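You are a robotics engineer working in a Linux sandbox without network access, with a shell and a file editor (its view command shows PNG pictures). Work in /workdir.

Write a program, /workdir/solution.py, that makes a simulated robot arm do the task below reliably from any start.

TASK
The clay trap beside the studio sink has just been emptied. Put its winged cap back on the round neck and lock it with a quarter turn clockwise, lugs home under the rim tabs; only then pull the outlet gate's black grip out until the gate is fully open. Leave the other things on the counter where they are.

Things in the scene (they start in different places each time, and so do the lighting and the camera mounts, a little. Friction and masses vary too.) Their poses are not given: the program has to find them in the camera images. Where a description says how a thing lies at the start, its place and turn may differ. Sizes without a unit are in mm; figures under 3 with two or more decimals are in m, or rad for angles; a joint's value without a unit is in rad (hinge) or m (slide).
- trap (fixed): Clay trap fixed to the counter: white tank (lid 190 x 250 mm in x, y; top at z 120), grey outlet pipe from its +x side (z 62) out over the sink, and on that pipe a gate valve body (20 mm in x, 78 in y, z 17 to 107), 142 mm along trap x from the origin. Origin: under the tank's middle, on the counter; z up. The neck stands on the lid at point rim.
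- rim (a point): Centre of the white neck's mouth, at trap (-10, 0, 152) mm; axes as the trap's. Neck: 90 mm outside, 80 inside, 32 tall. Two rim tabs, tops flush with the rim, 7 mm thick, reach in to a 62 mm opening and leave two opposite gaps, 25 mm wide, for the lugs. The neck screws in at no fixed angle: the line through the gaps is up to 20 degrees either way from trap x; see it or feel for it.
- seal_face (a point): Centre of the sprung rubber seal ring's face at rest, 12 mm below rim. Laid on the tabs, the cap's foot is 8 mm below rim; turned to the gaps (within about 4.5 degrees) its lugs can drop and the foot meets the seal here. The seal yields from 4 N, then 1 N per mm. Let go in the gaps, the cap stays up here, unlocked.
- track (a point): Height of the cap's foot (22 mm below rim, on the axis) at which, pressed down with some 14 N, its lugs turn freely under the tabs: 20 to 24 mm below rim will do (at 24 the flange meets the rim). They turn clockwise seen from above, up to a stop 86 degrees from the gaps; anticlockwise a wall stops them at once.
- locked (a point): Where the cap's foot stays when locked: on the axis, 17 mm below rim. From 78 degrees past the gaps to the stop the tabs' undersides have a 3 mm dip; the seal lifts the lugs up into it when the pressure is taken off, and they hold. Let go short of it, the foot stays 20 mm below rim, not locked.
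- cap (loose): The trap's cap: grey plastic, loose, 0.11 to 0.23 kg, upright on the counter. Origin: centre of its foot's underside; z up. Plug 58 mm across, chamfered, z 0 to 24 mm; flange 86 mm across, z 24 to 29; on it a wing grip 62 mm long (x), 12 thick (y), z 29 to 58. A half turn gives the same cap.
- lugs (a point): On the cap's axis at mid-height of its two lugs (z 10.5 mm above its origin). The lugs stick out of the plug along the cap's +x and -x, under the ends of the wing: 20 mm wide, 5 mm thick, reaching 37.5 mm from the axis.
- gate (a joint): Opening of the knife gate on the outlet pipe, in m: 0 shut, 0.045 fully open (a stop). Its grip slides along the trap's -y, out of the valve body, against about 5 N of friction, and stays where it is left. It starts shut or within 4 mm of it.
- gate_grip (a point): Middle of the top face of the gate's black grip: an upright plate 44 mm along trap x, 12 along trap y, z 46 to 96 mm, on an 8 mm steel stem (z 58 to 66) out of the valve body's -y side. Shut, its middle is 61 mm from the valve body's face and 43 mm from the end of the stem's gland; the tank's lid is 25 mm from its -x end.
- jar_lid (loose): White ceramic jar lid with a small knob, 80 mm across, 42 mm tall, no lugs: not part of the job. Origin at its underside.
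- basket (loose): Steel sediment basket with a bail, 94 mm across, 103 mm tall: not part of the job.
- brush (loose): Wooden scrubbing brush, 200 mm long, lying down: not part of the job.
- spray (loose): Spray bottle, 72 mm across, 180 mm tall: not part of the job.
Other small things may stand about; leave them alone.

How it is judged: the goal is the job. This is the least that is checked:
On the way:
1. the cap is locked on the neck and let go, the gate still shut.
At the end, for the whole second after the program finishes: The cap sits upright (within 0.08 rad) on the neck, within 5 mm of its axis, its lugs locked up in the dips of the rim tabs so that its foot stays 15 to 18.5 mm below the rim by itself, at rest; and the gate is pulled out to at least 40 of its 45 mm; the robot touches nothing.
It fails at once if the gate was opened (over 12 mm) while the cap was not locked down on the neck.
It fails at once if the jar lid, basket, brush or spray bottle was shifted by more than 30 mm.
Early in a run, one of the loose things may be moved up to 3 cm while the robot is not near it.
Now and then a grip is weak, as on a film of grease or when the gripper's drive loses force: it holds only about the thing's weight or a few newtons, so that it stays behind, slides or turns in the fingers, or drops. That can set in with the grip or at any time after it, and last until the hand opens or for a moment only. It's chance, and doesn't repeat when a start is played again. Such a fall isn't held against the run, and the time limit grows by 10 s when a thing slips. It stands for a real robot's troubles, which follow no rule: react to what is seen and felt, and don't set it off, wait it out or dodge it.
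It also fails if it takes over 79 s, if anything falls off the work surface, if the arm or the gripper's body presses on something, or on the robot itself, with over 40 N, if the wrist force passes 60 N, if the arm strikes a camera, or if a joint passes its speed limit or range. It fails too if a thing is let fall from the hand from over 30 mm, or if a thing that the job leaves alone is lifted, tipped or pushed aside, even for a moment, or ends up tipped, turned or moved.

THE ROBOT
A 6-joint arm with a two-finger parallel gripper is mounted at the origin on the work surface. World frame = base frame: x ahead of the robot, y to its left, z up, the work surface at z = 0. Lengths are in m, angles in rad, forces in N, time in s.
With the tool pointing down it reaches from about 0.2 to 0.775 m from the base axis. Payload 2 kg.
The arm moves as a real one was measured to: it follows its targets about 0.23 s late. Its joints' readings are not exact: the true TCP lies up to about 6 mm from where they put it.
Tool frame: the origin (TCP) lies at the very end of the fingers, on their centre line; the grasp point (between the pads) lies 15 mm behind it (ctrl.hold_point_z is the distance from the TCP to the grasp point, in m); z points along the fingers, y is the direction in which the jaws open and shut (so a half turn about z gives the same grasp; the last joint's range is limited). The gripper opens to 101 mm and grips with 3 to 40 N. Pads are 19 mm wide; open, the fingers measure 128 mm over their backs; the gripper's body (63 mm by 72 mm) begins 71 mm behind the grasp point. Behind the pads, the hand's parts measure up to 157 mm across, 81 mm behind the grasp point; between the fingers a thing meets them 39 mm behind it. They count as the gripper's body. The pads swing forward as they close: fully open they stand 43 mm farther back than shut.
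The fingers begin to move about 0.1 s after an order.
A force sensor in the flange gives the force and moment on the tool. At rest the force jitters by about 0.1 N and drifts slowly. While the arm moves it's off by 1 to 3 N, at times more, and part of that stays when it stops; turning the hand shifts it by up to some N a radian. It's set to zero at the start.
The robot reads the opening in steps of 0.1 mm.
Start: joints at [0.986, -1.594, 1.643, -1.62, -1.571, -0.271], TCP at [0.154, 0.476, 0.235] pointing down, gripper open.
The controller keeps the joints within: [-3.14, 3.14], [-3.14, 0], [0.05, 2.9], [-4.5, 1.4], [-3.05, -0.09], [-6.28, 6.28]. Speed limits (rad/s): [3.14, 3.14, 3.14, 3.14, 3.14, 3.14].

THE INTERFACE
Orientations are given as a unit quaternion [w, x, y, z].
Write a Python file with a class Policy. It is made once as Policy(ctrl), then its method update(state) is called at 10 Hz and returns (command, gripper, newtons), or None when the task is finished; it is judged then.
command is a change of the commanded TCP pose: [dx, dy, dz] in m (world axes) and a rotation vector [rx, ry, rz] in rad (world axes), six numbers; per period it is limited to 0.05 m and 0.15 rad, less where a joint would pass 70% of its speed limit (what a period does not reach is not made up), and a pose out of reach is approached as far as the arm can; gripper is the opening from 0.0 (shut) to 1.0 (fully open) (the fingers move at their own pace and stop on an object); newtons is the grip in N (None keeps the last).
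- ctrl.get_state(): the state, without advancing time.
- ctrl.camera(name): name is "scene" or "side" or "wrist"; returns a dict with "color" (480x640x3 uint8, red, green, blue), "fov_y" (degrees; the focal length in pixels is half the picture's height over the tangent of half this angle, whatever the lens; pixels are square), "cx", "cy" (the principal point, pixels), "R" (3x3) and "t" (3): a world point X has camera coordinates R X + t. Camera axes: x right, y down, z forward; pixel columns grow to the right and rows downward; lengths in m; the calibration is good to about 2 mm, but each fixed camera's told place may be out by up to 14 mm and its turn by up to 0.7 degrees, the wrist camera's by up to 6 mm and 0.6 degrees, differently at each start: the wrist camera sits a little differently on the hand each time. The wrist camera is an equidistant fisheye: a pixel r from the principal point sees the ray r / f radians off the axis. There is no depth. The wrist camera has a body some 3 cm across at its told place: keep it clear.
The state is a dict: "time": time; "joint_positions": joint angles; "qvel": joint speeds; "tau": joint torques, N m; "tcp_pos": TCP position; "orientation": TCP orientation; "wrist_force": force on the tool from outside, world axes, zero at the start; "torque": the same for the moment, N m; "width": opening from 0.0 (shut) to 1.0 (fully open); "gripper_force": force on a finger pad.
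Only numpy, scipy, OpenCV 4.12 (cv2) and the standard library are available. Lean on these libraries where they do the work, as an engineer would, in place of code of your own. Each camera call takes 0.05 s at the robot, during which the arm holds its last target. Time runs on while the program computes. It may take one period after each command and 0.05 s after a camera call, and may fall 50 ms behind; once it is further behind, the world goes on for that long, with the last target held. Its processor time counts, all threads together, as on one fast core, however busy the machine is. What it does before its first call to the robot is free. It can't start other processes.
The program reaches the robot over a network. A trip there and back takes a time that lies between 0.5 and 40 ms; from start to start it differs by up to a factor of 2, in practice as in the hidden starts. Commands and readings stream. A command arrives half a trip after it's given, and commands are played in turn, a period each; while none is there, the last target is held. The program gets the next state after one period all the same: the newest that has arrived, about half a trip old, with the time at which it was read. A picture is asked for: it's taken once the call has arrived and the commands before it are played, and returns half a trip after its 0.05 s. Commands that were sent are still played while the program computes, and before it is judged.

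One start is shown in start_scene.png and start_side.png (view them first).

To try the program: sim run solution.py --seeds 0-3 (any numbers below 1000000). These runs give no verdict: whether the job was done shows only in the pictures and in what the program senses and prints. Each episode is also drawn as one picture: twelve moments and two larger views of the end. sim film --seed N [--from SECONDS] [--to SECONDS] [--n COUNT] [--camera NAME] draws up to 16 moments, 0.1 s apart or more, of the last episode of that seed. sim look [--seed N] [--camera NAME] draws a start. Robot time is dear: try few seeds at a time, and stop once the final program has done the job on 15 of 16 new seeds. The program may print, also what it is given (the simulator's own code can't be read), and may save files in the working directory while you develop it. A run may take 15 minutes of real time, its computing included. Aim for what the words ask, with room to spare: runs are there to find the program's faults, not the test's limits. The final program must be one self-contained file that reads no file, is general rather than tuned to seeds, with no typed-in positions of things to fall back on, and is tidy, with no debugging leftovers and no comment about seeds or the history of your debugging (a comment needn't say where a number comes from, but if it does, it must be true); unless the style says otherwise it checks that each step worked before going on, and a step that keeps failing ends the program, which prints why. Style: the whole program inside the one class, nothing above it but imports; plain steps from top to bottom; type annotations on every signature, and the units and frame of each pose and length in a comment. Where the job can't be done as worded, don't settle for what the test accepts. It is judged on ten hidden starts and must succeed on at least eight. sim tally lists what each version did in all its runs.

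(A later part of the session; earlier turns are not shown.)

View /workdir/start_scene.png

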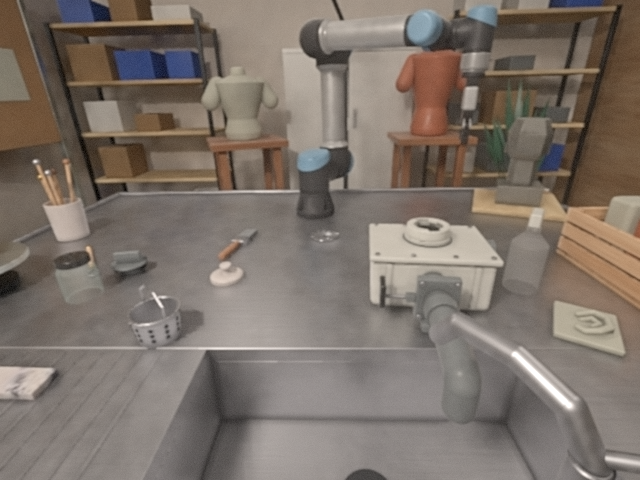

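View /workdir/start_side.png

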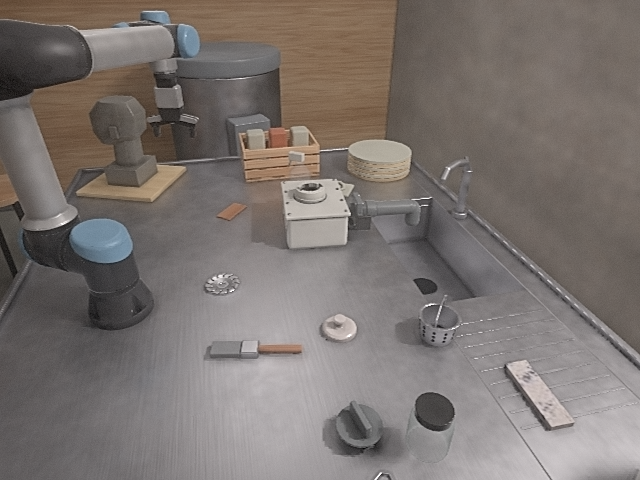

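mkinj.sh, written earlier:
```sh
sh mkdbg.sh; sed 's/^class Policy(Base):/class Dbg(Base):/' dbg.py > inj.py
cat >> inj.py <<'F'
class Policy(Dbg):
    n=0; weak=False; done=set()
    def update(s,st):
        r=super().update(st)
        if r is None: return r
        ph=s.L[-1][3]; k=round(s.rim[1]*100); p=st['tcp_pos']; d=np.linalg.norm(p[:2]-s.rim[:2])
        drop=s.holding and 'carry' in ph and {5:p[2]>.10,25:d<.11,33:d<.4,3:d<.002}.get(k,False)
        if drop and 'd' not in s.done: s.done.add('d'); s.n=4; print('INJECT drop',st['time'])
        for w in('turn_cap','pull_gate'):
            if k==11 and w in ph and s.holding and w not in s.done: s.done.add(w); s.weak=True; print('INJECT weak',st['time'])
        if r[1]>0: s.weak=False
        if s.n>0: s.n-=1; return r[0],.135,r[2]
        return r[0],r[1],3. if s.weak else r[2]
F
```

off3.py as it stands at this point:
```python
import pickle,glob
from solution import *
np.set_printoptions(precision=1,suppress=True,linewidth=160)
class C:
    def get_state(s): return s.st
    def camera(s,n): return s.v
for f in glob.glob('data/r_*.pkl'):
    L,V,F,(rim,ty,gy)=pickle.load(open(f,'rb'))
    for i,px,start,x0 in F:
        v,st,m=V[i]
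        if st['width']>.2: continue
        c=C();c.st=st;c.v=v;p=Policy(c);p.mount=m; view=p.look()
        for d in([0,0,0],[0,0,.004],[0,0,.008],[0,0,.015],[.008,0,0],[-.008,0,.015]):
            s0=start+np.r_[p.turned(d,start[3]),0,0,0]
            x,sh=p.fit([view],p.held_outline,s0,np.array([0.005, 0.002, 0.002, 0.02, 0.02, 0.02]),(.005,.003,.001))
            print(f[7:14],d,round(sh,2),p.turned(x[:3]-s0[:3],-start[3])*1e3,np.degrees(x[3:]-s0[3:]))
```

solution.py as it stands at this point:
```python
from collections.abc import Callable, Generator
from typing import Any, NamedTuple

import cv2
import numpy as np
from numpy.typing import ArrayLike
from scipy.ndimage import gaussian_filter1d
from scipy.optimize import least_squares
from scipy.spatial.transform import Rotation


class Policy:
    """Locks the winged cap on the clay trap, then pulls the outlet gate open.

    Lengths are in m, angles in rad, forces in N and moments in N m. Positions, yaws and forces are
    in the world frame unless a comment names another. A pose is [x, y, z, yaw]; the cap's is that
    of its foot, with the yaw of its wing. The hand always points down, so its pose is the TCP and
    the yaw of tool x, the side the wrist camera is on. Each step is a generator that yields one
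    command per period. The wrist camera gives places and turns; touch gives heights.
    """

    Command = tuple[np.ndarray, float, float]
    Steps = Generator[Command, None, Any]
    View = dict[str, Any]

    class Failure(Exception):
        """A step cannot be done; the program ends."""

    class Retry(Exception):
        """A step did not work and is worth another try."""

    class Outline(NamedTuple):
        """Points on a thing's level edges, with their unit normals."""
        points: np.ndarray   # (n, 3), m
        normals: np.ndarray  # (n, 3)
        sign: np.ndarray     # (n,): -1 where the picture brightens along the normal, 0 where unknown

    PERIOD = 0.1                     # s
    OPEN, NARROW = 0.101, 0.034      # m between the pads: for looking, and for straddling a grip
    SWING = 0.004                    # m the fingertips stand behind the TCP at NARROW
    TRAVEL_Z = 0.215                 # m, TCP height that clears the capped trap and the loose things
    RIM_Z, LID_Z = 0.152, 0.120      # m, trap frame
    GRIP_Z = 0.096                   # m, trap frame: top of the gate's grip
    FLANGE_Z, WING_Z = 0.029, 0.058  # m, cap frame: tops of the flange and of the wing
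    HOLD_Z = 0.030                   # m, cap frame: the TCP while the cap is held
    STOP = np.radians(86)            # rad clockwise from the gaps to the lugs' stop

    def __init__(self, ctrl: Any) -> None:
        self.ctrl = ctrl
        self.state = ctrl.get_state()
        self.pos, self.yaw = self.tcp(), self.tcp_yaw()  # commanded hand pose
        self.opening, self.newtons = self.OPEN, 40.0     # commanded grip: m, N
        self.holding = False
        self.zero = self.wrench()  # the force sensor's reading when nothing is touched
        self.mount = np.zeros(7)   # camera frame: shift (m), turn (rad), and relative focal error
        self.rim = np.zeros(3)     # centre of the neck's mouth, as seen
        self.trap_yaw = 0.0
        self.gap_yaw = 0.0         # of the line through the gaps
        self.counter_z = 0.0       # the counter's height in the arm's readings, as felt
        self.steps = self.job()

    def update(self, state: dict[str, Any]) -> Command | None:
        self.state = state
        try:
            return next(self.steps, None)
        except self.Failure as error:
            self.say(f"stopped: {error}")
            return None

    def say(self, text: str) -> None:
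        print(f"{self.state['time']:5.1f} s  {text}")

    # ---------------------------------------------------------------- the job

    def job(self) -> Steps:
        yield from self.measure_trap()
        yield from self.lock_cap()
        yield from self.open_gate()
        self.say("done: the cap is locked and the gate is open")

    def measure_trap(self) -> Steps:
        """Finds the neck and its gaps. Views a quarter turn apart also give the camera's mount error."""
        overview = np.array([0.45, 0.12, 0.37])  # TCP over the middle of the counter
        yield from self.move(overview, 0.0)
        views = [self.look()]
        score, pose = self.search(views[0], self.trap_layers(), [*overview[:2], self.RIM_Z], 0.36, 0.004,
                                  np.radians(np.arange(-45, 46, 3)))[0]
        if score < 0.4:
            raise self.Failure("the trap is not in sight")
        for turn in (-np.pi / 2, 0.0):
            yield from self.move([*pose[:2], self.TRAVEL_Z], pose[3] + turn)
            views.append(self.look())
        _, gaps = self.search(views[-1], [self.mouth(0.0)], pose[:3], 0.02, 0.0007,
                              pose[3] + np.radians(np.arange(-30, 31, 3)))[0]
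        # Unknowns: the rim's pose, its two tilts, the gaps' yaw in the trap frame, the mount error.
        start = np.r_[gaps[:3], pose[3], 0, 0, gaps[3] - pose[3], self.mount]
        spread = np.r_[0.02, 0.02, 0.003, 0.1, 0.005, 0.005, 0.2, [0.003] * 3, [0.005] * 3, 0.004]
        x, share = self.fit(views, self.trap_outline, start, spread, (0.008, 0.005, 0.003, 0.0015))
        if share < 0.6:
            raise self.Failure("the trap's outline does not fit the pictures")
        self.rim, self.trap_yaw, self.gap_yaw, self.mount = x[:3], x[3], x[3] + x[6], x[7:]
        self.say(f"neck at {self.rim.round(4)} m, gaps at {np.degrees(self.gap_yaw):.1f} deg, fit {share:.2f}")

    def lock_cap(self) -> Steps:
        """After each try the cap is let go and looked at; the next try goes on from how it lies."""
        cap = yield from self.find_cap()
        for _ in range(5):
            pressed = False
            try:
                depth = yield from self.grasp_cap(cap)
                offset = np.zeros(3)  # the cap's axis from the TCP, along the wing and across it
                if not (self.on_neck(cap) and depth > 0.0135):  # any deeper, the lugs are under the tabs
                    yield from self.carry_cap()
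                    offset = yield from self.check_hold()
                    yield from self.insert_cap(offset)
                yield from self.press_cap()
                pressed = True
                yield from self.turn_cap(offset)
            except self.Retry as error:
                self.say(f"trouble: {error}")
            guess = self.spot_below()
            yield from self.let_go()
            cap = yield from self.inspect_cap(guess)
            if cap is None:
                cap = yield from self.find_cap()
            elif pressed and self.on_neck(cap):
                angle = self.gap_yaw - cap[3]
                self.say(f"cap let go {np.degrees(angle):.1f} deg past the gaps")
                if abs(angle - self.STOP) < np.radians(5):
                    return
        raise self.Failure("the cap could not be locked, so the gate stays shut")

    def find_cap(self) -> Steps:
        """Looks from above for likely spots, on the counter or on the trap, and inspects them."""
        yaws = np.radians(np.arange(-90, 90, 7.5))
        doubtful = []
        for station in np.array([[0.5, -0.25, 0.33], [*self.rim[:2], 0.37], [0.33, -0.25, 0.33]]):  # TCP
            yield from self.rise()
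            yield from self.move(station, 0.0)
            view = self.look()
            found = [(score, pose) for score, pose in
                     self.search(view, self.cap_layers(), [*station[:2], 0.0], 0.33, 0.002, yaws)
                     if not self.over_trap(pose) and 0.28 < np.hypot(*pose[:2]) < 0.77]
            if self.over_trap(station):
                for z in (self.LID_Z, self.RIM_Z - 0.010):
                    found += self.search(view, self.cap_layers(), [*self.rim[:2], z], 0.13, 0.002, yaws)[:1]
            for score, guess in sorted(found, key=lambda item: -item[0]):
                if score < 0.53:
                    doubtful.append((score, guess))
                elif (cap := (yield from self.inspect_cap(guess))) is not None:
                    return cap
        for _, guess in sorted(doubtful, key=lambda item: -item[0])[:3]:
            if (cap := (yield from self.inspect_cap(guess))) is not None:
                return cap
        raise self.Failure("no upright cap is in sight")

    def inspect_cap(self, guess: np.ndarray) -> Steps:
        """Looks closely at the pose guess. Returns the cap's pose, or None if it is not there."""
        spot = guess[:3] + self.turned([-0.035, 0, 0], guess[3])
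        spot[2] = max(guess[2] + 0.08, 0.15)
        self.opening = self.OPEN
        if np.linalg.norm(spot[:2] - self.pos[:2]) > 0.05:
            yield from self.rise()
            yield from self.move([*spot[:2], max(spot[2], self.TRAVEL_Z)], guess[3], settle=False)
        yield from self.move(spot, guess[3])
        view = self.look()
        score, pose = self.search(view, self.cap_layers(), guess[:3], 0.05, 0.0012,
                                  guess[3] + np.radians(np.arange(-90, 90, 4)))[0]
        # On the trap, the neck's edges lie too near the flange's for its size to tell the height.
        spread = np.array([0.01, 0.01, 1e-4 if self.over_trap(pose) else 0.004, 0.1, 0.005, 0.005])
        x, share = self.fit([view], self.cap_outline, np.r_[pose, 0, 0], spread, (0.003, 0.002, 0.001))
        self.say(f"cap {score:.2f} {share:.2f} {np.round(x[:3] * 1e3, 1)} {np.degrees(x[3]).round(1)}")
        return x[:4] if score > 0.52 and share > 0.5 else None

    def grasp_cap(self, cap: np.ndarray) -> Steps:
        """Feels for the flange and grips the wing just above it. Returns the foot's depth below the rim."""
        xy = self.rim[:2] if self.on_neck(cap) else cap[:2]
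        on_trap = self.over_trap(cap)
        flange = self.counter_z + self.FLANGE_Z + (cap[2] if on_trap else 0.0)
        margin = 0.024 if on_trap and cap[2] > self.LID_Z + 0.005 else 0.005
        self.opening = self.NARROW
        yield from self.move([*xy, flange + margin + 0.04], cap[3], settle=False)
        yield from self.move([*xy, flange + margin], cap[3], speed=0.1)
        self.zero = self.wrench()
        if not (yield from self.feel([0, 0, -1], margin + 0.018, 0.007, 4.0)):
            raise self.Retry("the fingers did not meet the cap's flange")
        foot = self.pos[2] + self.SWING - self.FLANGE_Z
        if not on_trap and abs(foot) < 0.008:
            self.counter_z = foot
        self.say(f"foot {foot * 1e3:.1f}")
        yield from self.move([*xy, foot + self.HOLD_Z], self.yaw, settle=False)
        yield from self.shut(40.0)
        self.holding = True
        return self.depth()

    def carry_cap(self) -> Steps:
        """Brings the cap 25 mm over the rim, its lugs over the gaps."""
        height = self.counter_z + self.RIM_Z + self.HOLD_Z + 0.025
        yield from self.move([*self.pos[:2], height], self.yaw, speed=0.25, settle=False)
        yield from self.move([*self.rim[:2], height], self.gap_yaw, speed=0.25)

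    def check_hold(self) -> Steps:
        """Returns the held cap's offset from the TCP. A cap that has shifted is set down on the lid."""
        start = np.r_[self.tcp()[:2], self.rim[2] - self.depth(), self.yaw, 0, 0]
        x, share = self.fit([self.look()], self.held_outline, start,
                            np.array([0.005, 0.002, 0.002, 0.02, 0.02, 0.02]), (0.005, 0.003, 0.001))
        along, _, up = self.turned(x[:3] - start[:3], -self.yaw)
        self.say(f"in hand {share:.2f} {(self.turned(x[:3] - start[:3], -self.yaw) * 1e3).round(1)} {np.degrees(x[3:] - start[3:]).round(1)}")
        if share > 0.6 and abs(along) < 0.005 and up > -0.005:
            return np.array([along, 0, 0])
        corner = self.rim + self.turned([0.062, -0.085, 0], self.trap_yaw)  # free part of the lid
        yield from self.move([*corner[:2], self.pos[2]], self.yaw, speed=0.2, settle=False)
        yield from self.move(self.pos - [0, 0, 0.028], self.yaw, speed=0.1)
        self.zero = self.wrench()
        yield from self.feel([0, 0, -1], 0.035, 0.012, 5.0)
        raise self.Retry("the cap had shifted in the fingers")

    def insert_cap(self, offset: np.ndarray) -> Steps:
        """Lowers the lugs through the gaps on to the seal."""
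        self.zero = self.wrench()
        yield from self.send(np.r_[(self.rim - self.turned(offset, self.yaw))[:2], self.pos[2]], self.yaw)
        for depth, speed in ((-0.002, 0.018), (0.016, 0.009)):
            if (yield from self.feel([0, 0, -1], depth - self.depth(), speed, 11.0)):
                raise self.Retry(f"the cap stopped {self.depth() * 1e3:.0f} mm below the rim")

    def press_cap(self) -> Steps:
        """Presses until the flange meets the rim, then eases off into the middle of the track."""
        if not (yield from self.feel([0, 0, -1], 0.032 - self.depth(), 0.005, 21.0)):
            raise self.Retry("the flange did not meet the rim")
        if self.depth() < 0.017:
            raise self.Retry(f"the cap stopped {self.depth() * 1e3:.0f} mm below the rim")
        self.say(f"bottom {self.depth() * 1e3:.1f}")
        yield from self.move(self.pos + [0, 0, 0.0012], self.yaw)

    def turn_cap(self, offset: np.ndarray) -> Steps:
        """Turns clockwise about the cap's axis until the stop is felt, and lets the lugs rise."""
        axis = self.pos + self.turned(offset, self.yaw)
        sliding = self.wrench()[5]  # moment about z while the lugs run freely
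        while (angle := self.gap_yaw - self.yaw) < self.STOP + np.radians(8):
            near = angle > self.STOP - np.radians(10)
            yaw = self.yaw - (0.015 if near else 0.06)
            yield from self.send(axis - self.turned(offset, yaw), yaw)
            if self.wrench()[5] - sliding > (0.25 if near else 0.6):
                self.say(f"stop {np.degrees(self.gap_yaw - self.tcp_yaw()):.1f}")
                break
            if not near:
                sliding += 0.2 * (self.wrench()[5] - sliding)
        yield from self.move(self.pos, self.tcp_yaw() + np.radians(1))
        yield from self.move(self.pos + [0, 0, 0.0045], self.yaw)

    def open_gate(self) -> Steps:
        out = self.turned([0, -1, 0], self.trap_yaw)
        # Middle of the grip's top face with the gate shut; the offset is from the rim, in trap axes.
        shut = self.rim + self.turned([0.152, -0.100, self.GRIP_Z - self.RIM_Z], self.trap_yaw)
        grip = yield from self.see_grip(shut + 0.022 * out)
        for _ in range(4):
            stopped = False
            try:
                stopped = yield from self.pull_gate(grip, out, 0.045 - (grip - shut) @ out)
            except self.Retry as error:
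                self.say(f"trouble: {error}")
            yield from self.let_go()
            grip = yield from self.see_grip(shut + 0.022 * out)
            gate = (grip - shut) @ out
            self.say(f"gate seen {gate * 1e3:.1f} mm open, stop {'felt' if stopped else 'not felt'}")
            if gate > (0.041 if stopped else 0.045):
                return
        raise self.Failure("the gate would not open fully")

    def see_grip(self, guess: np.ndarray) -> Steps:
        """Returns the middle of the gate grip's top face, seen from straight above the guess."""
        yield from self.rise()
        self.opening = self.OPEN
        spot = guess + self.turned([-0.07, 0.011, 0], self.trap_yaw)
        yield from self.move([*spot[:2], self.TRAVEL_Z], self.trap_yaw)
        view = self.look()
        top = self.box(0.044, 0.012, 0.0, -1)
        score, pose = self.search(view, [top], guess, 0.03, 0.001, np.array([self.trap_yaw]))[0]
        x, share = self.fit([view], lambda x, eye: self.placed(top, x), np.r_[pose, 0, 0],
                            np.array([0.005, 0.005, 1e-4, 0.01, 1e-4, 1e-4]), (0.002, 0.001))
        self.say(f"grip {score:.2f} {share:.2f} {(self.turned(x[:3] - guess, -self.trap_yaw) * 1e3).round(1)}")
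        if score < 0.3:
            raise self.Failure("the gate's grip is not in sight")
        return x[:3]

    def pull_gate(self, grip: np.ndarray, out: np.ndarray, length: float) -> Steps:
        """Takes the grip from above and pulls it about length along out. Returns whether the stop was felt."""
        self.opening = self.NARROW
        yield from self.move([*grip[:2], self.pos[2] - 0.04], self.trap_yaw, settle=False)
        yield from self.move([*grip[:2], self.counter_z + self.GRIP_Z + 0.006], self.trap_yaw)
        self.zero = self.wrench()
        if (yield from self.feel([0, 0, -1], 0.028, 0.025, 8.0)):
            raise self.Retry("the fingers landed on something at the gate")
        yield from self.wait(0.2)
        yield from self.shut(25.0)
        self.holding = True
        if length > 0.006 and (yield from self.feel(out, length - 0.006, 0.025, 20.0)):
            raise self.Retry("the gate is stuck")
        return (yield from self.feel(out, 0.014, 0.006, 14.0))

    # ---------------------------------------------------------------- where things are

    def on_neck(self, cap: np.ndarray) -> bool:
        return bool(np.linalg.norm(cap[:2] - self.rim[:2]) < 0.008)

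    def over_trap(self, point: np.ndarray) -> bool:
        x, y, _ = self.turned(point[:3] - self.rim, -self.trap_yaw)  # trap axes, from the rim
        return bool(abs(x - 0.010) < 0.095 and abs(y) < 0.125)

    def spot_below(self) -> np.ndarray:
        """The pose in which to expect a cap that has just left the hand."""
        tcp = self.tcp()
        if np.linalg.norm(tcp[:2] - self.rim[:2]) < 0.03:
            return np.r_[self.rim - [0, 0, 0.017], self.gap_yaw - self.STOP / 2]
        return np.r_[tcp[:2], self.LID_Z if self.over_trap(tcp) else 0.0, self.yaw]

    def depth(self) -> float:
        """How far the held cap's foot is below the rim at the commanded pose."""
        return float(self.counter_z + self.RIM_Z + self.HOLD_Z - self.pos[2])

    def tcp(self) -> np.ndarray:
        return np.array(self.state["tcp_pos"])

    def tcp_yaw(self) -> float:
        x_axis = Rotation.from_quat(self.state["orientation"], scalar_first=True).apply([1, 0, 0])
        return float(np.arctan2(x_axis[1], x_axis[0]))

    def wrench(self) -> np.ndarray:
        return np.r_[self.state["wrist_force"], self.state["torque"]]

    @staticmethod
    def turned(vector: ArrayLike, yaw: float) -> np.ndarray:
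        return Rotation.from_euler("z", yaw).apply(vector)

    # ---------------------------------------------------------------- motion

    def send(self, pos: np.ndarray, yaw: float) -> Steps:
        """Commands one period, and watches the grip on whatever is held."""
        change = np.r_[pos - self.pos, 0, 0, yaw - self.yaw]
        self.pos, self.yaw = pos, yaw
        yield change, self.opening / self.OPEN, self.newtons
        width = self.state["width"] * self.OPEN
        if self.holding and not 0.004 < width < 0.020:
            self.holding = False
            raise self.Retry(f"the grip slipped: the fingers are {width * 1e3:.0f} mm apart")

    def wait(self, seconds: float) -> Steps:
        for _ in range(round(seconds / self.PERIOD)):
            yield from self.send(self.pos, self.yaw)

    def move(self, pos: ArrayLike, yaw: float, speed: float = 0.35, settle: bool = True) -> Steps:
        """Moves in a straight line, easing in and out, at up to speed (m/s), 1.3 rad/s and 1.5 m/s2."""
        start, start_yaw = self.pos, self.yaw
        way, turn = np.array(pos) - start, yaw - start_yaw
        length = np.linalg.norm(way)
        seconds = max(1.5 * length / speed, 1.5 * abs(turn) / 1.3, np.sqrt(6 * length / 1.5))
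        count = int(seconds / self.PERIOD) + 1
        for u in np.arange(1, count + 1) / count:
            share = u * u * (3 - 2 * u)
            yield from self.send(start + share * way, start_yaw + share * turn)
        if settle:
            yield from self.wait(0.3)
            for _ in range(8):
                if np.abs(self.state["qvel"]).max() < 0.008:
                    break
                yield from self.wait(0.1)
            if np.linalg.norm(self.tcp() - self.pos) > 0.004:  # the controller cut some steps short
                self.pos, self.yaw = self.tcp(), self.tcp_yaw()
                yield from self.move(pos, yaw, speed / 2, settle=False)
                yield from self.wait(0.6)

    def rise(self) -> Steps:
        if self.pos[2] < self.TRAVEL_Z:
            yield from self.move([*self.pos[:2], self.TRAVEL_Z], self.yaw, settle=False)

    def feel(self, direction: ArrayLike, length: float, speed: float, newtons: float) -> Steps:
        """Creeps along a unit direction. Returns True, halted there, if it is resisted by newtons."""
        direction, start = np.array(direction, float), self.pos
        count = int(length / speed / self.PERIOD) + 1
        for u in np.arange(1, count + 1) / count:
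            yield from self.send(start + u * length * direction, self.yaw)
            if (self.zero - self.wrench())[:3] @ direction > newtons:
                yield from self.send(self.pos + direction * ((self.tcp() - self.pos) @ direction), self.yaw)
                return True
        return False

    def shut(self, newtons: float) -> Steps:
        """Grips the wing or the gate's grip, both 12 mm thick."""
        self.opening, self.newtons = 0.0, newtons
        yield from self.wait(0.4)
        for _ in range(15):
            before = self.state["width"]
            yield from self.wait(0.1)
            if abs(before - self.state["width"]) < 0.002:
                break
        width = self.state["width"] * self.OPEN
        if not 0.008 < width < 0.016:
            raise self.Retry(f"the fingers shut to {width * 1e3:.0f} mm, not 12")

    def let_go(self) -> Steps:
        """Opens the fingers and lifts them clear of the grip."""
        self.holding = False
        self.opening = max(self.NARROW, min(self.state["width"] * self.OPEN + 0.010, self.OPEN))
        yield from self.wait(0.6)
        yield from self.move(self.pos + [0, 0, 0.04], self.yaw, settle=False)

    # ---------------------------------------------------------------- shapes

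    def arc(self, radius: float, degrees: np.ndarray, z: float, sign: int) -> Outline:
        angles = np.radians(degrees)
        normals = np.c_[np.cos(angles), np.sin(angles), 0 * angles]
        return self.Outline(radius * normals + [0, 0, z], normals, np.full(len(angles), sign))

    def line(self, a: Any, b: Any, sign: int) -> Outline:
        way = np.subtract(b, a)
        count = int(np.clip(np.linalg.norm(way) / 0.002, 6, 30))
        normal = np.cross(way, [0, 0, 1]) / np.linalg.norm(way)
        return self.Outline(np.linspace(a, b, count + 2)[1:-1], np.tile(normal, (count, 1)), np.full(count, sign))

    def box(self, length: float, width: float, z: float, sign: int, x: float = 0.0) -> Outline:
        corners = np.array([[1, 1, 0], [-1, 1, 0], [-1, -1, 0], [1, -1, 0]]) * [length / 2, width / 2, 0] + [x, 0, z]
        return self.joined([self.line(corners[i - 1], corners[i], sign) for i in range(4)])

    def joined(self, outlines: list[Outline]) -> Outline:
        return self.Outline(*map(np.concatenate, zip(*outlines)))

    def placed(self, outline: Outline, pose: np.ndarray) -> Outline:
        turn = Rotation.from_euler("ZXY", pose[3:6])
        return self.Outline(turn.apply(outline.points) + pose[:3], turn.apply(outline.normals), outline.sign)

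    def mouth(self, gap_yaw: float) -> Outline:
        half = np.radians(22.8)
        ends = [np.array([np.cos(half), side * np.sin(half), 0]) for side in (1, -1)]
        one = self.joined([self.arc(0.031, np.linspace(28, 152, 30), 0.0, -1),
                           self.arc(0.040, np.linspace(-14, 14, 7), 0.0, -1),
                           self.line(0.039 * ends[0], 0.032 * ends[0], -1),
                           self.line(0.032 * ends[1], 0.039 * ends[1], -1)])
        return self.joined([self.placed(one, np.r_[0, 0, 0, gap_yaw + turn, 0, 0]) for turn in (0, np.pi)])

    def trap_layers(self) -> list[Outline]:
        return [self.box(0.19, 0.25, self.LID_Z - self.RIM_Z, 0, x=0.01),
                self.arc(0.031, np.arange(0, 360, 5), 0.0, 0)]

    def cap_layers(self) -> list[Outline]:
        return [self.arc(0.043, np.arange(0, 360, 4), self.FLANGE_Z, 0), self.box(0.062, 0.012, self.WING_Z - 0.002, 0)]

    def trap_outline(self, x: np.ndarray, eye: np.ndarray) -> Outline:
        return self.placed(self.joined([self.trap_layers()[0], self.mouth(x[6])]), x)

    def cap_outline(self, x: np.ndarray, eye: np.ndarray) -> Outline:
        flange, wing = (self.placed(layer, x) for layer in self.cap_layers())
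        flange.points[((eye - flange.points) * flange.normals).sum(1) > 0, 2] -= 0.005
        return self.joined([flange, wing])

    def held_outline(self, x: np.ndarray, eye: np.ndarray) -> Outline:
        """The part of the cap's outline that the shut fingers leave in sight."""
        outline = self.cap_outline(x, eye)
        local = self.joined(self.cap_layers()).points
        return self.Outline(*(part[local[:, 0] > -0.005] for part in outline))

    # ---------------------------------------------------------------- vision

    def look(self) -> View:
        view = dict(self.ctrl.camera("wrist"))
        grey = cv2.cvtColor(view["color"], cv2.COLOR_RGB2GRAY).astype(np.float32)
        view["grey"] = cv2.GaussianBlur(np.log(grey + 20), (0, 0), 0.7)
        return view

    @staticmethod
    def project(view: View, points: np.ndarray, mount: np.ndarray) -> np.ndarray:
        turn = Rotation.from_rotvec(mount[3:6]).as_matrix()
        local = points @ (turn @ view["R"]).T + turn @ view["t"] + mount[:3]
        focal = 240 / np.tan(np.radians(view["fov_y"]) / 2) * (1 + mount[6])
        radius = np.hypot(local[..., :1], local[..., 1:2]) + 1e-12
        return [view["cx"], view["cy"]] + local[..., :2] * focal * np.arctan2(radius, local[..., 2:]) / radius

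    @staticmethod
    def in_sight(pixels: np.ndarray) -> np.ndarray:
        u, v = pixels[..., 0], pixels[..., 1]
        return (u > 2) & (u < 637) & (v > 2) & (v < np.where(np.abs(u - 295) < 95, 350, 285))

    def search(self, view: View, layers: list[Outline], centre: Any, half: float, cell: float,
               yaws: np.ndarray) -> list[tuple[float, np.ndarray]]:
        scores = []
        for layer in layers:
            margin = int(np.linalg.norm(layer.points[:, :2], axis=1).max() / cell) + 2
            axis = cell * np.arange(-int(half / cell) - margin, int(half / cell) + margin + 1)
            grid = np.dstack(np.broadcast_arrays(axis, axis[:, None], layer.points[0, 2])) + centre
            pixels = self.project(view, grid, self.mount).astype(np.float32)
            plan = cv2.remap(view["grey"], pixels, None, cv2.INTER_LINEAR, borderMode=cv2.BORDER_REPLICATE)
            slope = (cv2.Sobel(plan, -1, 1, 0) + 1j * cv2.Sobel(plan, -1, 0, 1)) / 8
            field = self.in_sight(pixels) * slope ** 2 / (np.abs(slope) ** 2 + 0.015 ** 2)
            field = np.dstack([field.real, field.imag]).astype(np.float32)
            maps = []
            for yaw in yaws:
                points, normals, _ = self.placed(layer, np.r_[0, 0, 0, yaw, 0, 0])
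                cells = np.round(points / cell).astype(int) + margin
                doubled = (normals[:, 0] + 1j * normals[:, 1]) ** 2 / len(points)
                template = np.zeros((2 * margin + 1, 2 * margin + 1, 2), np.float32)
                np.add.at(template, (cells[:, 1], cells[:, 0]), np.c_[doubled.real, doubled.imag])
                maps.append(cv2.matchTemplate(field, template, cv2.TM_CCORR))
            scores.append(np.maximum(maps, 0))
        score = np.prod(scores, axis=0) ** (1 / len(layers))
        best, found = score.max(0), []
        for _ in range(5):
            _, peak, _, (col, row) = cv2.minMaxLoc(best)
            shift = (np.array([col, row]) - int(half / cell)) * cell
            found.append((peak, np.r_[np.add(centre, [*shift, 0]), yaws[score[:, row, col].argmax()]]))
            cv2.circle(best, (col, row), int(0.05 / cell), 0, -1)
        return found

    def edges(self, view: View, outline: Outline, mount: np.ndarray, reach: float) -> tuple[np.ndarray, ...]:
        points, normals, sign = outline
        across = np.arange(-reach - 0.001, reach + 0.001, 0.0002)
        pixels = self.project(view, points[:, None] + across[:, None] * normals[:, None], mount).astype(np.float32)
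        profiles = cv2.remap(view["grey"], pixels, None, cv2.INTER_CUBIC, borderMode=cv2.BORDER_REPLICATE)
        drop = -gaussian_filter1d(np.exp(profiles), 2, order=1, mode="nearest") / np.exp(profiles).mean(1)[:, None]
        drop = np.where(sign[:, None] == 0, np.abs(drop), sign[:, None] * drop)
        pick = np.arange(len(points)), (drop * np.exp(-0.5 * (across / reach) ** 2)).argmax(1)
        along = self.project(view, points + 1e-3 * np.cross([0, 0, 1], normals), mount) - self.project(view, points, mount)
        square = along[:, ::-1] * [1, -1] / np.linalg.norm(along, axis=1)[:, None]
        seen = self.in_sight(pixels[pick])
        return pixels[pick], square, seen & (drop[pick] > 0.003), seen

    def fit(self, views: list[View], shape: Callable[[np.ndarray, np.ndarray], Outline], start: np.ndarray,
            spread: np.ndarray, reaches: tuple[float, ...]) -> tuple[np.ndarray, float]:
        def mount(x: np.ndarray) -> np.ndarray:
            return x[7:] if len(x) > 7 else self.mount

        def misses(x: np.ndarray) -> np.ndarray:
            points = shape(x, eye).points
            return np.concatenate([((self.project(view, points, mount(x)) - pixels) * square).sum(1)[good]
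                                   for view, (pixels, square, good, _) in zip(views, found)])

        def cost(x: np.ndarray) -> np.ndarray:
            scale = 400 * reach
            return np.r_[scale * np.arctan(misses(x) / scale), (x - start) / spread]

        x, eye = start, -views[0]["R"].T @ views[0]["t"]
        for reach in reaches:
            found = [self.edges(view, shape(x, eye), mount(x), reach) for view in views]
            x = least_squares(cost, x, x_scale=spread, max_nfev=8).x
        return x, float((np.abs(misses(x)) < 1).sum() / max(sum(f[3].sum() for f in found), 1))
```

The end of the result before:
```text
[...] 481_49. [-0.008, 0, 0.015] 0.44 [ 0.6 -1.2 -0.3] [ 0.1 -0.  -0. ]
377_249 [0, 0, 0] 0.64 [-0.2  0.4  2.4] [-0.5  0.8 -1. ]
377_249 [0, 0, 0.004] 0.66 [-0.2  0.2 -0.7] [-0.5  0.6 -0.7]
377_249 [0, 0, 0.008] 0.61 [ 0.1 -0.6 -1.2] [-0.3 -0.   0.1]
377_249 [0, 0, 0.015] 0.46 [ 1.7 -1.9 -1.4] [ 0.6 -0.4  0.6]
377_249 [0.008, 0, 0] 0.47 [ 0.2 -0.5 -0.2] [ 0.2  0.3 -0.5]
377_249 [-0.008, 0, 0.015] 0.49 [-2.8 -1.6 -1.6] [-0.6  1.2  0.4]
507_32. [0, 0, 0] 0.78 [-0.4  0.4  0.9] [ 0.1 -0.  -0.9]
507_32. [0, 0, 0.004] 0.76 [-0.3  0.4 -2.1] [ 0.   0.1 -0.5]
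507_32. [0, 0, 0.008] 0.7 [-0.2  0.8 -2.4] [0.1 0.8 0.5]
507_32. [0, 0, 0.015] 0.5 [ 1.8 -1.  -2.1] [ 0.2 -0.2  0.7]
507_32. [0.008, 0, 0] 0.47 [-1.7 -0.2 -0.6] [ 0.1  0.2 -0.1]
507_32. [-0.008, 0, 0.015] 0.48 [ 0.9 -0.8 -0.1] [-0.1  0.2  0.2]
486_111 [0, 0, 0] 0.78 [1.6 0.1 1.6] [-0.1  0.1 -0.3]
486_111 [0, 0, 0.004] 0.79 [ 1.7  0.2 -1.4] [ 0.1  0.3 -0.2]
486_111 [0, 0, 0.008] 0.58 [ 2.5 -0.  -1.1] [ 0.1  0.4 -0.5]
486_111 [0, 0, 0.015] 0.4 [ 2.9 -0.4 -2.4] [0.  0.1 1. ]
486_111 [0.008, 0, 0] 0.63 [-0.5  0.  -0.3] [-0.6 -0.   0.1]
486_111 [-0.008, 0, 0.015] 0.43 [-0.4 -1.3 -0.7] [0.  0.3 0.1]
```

```bash
cd /workdir; python3 - <<'E'
s=open('solution.py').read()
i=s.index("    def held_outline");j=s.index("    # ------",i)
s=s[:i]+'''    def held_outline(self, x: np.ndarray, eye: np.ndarray) -> Outline:
        """The half of the flange's lower edge that faces the camera, dark against the white trap."""
        return self.placed(self.arc(0.043, np.arange(-80, 81, 2), self.FLANGE_Z - 0.005, -1), x)

'''+s[j:]
s=s.replace("np.array([0.005, 0.002, 0.002, 0.02, 0.02, 0.02]), (0.005, 0.003, 0.001))","np.array([0.01, 0.005, 0.01, 1e-4, 1e-4, 1e-4]), (0.015, 0.008, 0.003, 0.001))")
open('solution.py','w').write(s)
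E
sed -i 's/np.array(\[0.005, 0.002, 0.002, 0.02, 0.02, 0.02\]),(.005,.003,.001)/np.array([0.01, 0.005, 0.01, 1e-4, 1e-4, 1e-4]), (0.015, 0.008, 0.003, 0.001)/; s/,np.degrees(x\[3:\]-s0\[3:\])//' off3.py; python3 off3.py
```

```text
481_49. [0, 0, 0] 0.81 [1.5 0.4 4.2]
481_49. [0, 0, 0.004] 0.81 [1.5 0.4 0.4]
481_49. [0, 0, 0.008] 0.81 [ 1.5  0.4 -3.5]
481_49. [0, 0, 0.015] 0.81 [  1.6   0.4 -10.4]
481_49. [0.008, 0, 0] 0.56 [-1.8 -1.4 -6.7]
481_49. [-0.008, 0, 0.015] 0.81 [  9.5   0.5 -10.4]
377_249 [0, 0, 0] 0.78 [-0.2  0.1  6.8]
377_249 [0, 0, 0.004] 0.78 [-0.2  0.1  3. ]
377_249 [0, 0, 0.008] 0.79 [-0.2  0.1 -1. ]
377_249 [0, 0, 0.015] 0.78 [-0.2  0.1 -8. ]
377_249 [0.008, 0, 0] 0.53 [-1.9 -2.8 -6.9]
377_249 [-0.008, 0, 0.015] 0.78 [ 7.8  0.1 -8. ]
507_32. [0, 0, 0] 0.83 [-0.2  0.5  5. ]
507_32. [0, 0, 0.004] 0.83 [-0.2  0.5  1.1]
507_32. [0, 0, 0.008] 0.83 [-0.2  0.5 -2.9]
507_32. [0, 0, 0.015] 0.83 [-0.2  0.5 -9.7]
507_32. [0.008, 0, 0] 0.53 [ 1.5 -4.4 13. ]
507_32. [-0.008, 0, 0.015] 0.83 [ 7.8  0.5 -9.7]
486_111 [0, 0, 0] 0.56 [ 5.4  0.  -9.9]
486_111 [0, 0, 0.004] 0.56 [  5.3   0.3 -14.5]
486_111 [0, 0, 0.008] 0.56 [  5.5   0.  -17.6]
486_111 [0, 0, 0.015] 0.81 [ 2.2 -0.  -8.5]
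486_111 [0.008, 0, 0] 0.56 [-2.4  0.1 -9.2]
486_111 [-0.008, 0, 0.015] 0.81 [10.2 -0.  -8.4]
```

```bash
cd /workdir; python3 - <<'E'
s=open('solution.py').read()
i=s.index("    def cap_outline");j=s.index("    # ------",i)
s=s[:i]+'''    def flange_outline(self, x: np.ndarray, eye: np.ndarray, degrees: np.ndarray, sign: int) -> Outline:
        """The flange's silhouette from the point eye: its lower edge where its side faces that way."""
        flange = self.placed(self.arc(0.043, degrees, self.FLANGE_Z, sign), x)
        flange.points[((eye - flange.points) * flange.normals).sum(1) > 0, 2] -= 0.005
        return flange

    def cap_outline(self, x: np.ndarray, eye: np.ndarray) -> Outline:
        return self.joined([self.flange_outline(x, eye, np.arange(0, 360, 4), 0), self.placed(self.cap_layers()[1], x)])

    def held_outline(self, x: np.ndarray, eye: np.ndarray) -> Outline:
        """As much of the flange as the shut fingers leave in sight, dark against the white trap."""
        return self.flange_outline(x, eye, np.arange(-100, 101, 2), -1)

'''+s[j:]
s=s.replace("np.array([0.01, 0.005, 0.01, 1e-4, 1e-4, 1e-4]), (0.015, 0.008, 0.003, 0.001))","np.array([0.005, 0.002, 0.005, 1e-4, 1e-4, 1e-4]), (0.004, 0.002, 0.001))")
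open('solution.py','w').write(s)
E
sed -i 's/np.array(\[0.01, 0.005, 0.01, 1e-4, 1e-4, 1e-4\]), (0.015, 0.008, 0.003, 0.001)/np.array([0.005, 0.002, 0.005, 1e-4, 1e-4, 1e-4]), (0.004, 0.002, 0.001)/; s/\[-.008,0,.015\]/[-.008,0,.015],[0,0,.022],[-.008,0,0],[.008,0,.02],[-.004,0,0],[.003,0,0]/' off3.py; python3 off3.py
```

```text
481_49. [0, 0, 0] 0.86 [0.8 0.4 0.7]
481_49. [0, 0, 0.004] 0.86 [ 0.8  0.4 -3.2]
481_49. [0, 0, 0.008] 0.86 [ 0.8  0.4 -7.1]
481_49. [0, 0, 0.015] 0.86 [  0.8   0.4 -14. ]
481_49. [0.008, 0, 0] 0.48 [-0.4 -1.  -0.4]
481_49. [-0.008, 0, 0.015] 0.39 [-2.2  1.1 -6.5]
481_49. [0, 0, 0.022] 0.3 [ 2.3  0.5 -1.6]
481_49. [-0.008, 0, 0] 0.41 [ 1.4  0.5 -0.9]
481_49. [0.008, 0, 0.02] 0.8 [ -7.    0.4 -18.1]
481_49. [-0.004, 0, 0] 0.86 [4.7 0.4 0.6]
481_49. [0.003, 0, 0] 0.86 [-2.2  0.4  0.7]
377_249 [0, 0, 0] 0.82 [-1.   0.2  2.8]
377_249 [0, 0, 0.004] 0.82 [-0.9  0.2 -1. ]
377_249 [0, 0, 0.008] 0.81 [-0.9  0.2 -5. ]
377_249 [0, 0, 0.015] 0.81 [ -0.9   0.2 -11.9]
377_249 [0.008, 0, 0] 0.39 [-1.  -1.2 -3.2]
377_249 [-0.008, 0, 0.015] 0.31 [-1.4  0.4 -2.1]
377_249 [0, 0, 0.022] 0.81 [ -0.9   0.1 -18.7]
377_249 [-0.008, 0, 0] 0.36 [2.6 0.2 1.7]
377_249 [0.008, 0, 0.02] 0.32 [  0.3  -0.5 -15.4]
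377_249 [-0.004, 0, 0] 0.81 [3.1 0.2 2.9]
377_249 [0.003, 0, 0] 0.82 [-3.9  0.2  2.8]
507_32. [0, 0, 0] 0.81 [-0.9  0.4  1.2]
507_32. [0, 0, 0.004] 0.81 [-0.9  0.4 -2.7]
507_32. [0, 0, 0.008] 0.83 [-0.9  0.4 -6.5]
507_32. [0, 0, 0.015] 0.85 [ -0.9   0.4 -13.4]
507_32. [0.008, 0, 0] 0.47 [-2.3 -0.8 -2.4]
507_32. [-0.008, 0, 0.015] 0.33 [-0.5  1.  -1.8]
507_32. [0, 0, 0.022] 0.85 [ -0.8   0.5 -19.9]
507_32. [-0.008, 0, 0] 0.45 [2.9 0.4 0.1]
507_32. [0.008, 0, 0.02] 0.85 [ -8.8   0.4 -18.2]
507_32. [-0.004, 0, 0] 0.81 [3.  0.4 1.2]
507_32. [0.003, 0, 0] 0.81 [-3.9  0.4  1.2]
486_111 [0, 0, 0] 0.87 [1.3 0.  1.9]
486_111 [0, 0, 0.004] 0.87 [ 1.4  0.  -2. ]
486_111 [0, 0, 0.008] 0.87 [ 1.4  0.1 -6. ]
486_111 [0, 0, 0.015] 0.87 [  1.3   0.  -12.9]
486_111 [0.008, 0, 0] 0.48 [-0.9 -0.6 -1.7]
486_111 [-0.008, 0, 0.015] 0.35 [-1.2 -0.3 -4.3]
486_111 [0, 0, 0.022] 0.23 [ 1.8  0.4 -0.2]
486_111 [-0.008, 0, 0] 0.33 [-2.2  0.1 -2.9]
486_111 [0.008, 0, 0.02] 0.87 [ -6.6   0.  -17.6]
486_111 [-0.004, 0, 0] 0.87 [5.3 0.  1.8]
486_111 [0.003, 0, 0] 0.87 [-1.7  0.   1.9]
```

```bash
cd /workdir; python3 - <<'E'
s=open('solution.py').read()
def R(a,b):
    global s
    assert s.count(a)==1,a
    s=s.replace(a,b)
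R("self.gap_yaw - self.STOP / 2]","self.yaw]")
R("        return x[:4] if score > 0.52","""        if self.on_neck(x):  # of the two yaws that give the same cap, take the one on the lugs' track
            x[3] += np.pi * round((self.gap_yaw - self.STOP / 2 - x[3]) / np.pi)
        return x[:4] if score > 0.52""")
R("if abs(angle - self.STOP) < np.radians(5):","if np.radians(81) < angle < np.radians(95):")
open('solution.py','w').write(s)
s=open('mkinj.sh').read()
s=s.replace("{5:p[2]>.10,25:d<.11,33:d<.4,3:d<.002}","{25:d<.11,26:d<.17,3:d<.002}")
s=s.replace("        for w in","""        if k==9 and s.holding:
            if 'turn_cap' in ph and s.gap_yaw-s.yaw>.7 and 't' not in s.done: s.done.add('t'); s.m=99; print('INJECT turn')
            if 'pull_gate' in ph and p[1]<s.rim[1]-.115 and 'g' not in s.done: s.done.add('g'); s.m=99; print('INJECT gate')
        if r[1]>0: s.m=0
        if getattr(s,'m',0): return r[0],.3,r[2]
        for w in""")
open('mkinj.sh','w').write(s)
E
sh mkinj.sh; sim run inj.py --seeds 1,2,3,5 | cut -c1-220
```

```text
seed 1: ran (60.43 s, 1.43 s of it while the program computed)
  peaks (forces smoothed over 0.04 s; joint_speed as a share of its limit): {'wrist_N': 30.89, 'joint_speed': 0.47}
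  printed:
      7.7 s  neck at [0.377  0.2494 0.1535] m, gaps at 9.9 deg, fit 0.98
     13.4 s  cap 0.74 0.90 [ 561.7 -192.1   -0.6] -33.9
     16.8 s  foot 2.6
    INJECT drop 20.875
     22.0 s  in hand 0.34 [ 0.3 -1.5  3.3] [-0.  0. -0.]
     24.5 s  trouble: the cap had shifted in the fingers
     26.6 s  cap 0.76 0.85 [458.6 177.5 120. ] 13.0
     30.1 s  foot 122.6
     32.6 s  in hand 0.85 [-0.3  0.1  0.8] [-0. -0. -0.]
     38.5 s  bottom 24.5
     42.5 s  stop 88.1
     45.9 s  cap 0.66 0.87 [377.  250.  136.5] -75.0
     45.9 s  cap let go 84.9 deg past the gaps
     48.6 s  grip 0.80 0.95 [ 0.8 17.2 -0. ]
     59.0 s  grip 0.87 0.96 [  0.7 -24.9  -0. ]
     59.0 s  gate seen 46.9 mm open, stop felt
     59.0 s  done: the cap is locked and the gate is open
    data/r_377_249.pkl
seed 2: ran (55.37 s, 1.53 s of it while the program computed)
  peaks (forces smoothed over 0.04 s; joint_speed as a share of its limit): {'wrist_N': 33.56, 'joint_speed': 0.46}
  printed:
      8.2 s  neck at [0.5069 0.0321 0.1521] m, gaps at -29.4 deg, fit 0.99
     13.1 s  cap 0.64 0.86 [ 596.5 -291.    -1.1] -10.6
     16.4 s  foot 2.8
    INJECT drop 20.6
     20.8 s  in hand 0.33 [-0.9 -1.4 -2.2] [0. 0. 0.]
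     21.4 s  trouble: the grip slipped: the fingers are 0 mm apart
     23.8 s  cap 0.78 0.70 [506.   34.2 135.1] -30.7
     29.8 s  foot 139.9
     33.4 s  bottom 25.9
     37.5 s  stop 86.9
     40.9 s  cap 0.72 0.69 [507.3  32.5 135.1] -112.5
     40.9 s  cap let go 83.2 deg past the gaps
     43.8 s  grip 0.56 0.84 [ 3.1 20.9 -0. ]
     54.0 s  grip 0.88 0.96 [  2.2 -23.1  -0. ]
     54.0 s  gate seen 45.1 mm open, stop felt
     54.0 s  done: the cap is locked and the gate is open
    data/r_507_32.pkl
seed 3: ran (67.0 s, 1.52 s of it while the program computed)
  peaks (forces smoothed over 0.04 s; joint_speed as a share of its limit): {'wrist_N': 34.77, 'joint_speed': 0.46}
  printed:
      7.8 s  neck at [0.4858 0.0906 0.1536] m, gaps at -11.3 deg, fit 0.99
     12.4 s  cap 0.75 0.90 [ 5.260e+02 -2.719e+02 -2.000e-01] -15.6
     15.8 s  foot 2.6
     20.4 s  in hand 0.74 [-0.1  0.   1.3] [-0. -0. -0.]
     26.2 s  bottom 24.6
    INJECT turn
     28.0 s  trouble: the grip slipped: the fingers are 30 mm apart
     30.0 s  cap 0.76 0.72 [487.   89.1 136.6] -41.0
     30.0 s  cap let go 29.6 deg past the gaps
     36.9 s  foot 134.8
     39.2 s  bottom 24.5
     42.2 s  stop 85.9
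     45.5 s  cap 0.78 0.86 [485.4  90.9 136.6] -97.0
     45.5 s  cap let go 85.6 deg past the gaps
     48.4 s  grip 0.86 0.88 [ 2.9 18.3 -0. ]
    INJECT gate
     53.4 s  trouble: the grip slipped: the fingers are 30 mm apart
     56.4 s  grip 0.86 0.96 [ 1.6 -2.9 -0. ]
     56.4 s  gate seen 24.9 mm open, stop not felt
     65.6 s  grip 0.87 0.95 [  2.3 -23.7  -0. ]
     65.6 s  gate seen 45.7 mm open, stop felt
     65.6 s  done: the cap is locked and the gate is open
    data/r_486_91.pkl
seed 5: ran (66.8 s, 2.63 s of it while the program computed)
  peaks (forces smoothed over 0.04 s; joint_speed as a share of its limit): {'wrist_N': 28.0, 'joint_speed': 0.45}
  printed:
      8.1 s  neck at [0.4505 0.2559 0.1511] m, gaps at -23.2 deg, fit 0.98
     13.9 s  cap 0.62 0.87 [455.7 -64.9  -4.1] 1.6
     17.2 s  foot 2.5
    INJECT drop 20.3
     21.0 s  trouble: the grip slipped: the fingers are 0 mm apart
     23.2 s  cap 0.35 0.57 [451.  259.3 134.1] 4.9
     32.2 s  cap 0.70 0.81 [444.7 154.2 120. ] -8.8
     35.6 s  foot 122.8
     38.2 s  in hand 0.86 [-1.1  0.4  0.6] [-0. -0. -0.]
     44.0 s  bottom 24.1
     48.0 s  stop 88.0
     51.4 s  cap 0.74 0.86 [451.  256.6 134.1] -112.9
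     51.4 s  cap let go 89.7 deg past the gaps
     54.6 s  grip 0.75 0.91 [ 0.7 19.5 -0. ]
     65.4 s  grip 0.86 0.95 [  0.4 -24.8  -0. ]
     65.4 s  gate seen 46.8 mm open, stop felt
     65.4 s  done: the cap is locked and the gate is open
    data/r_451_256.pkl
seed 1 drawn, picture: /workdir/pics/film_18_1.png
seed 2 drawn, picture: /workdir/pics/film_18_2.png
seed 3 drawn, picture: /workdir/pics/film_18_3.png
seed 5 drawn, picture: /workdir/pics/film_18_5.png
4 run
```

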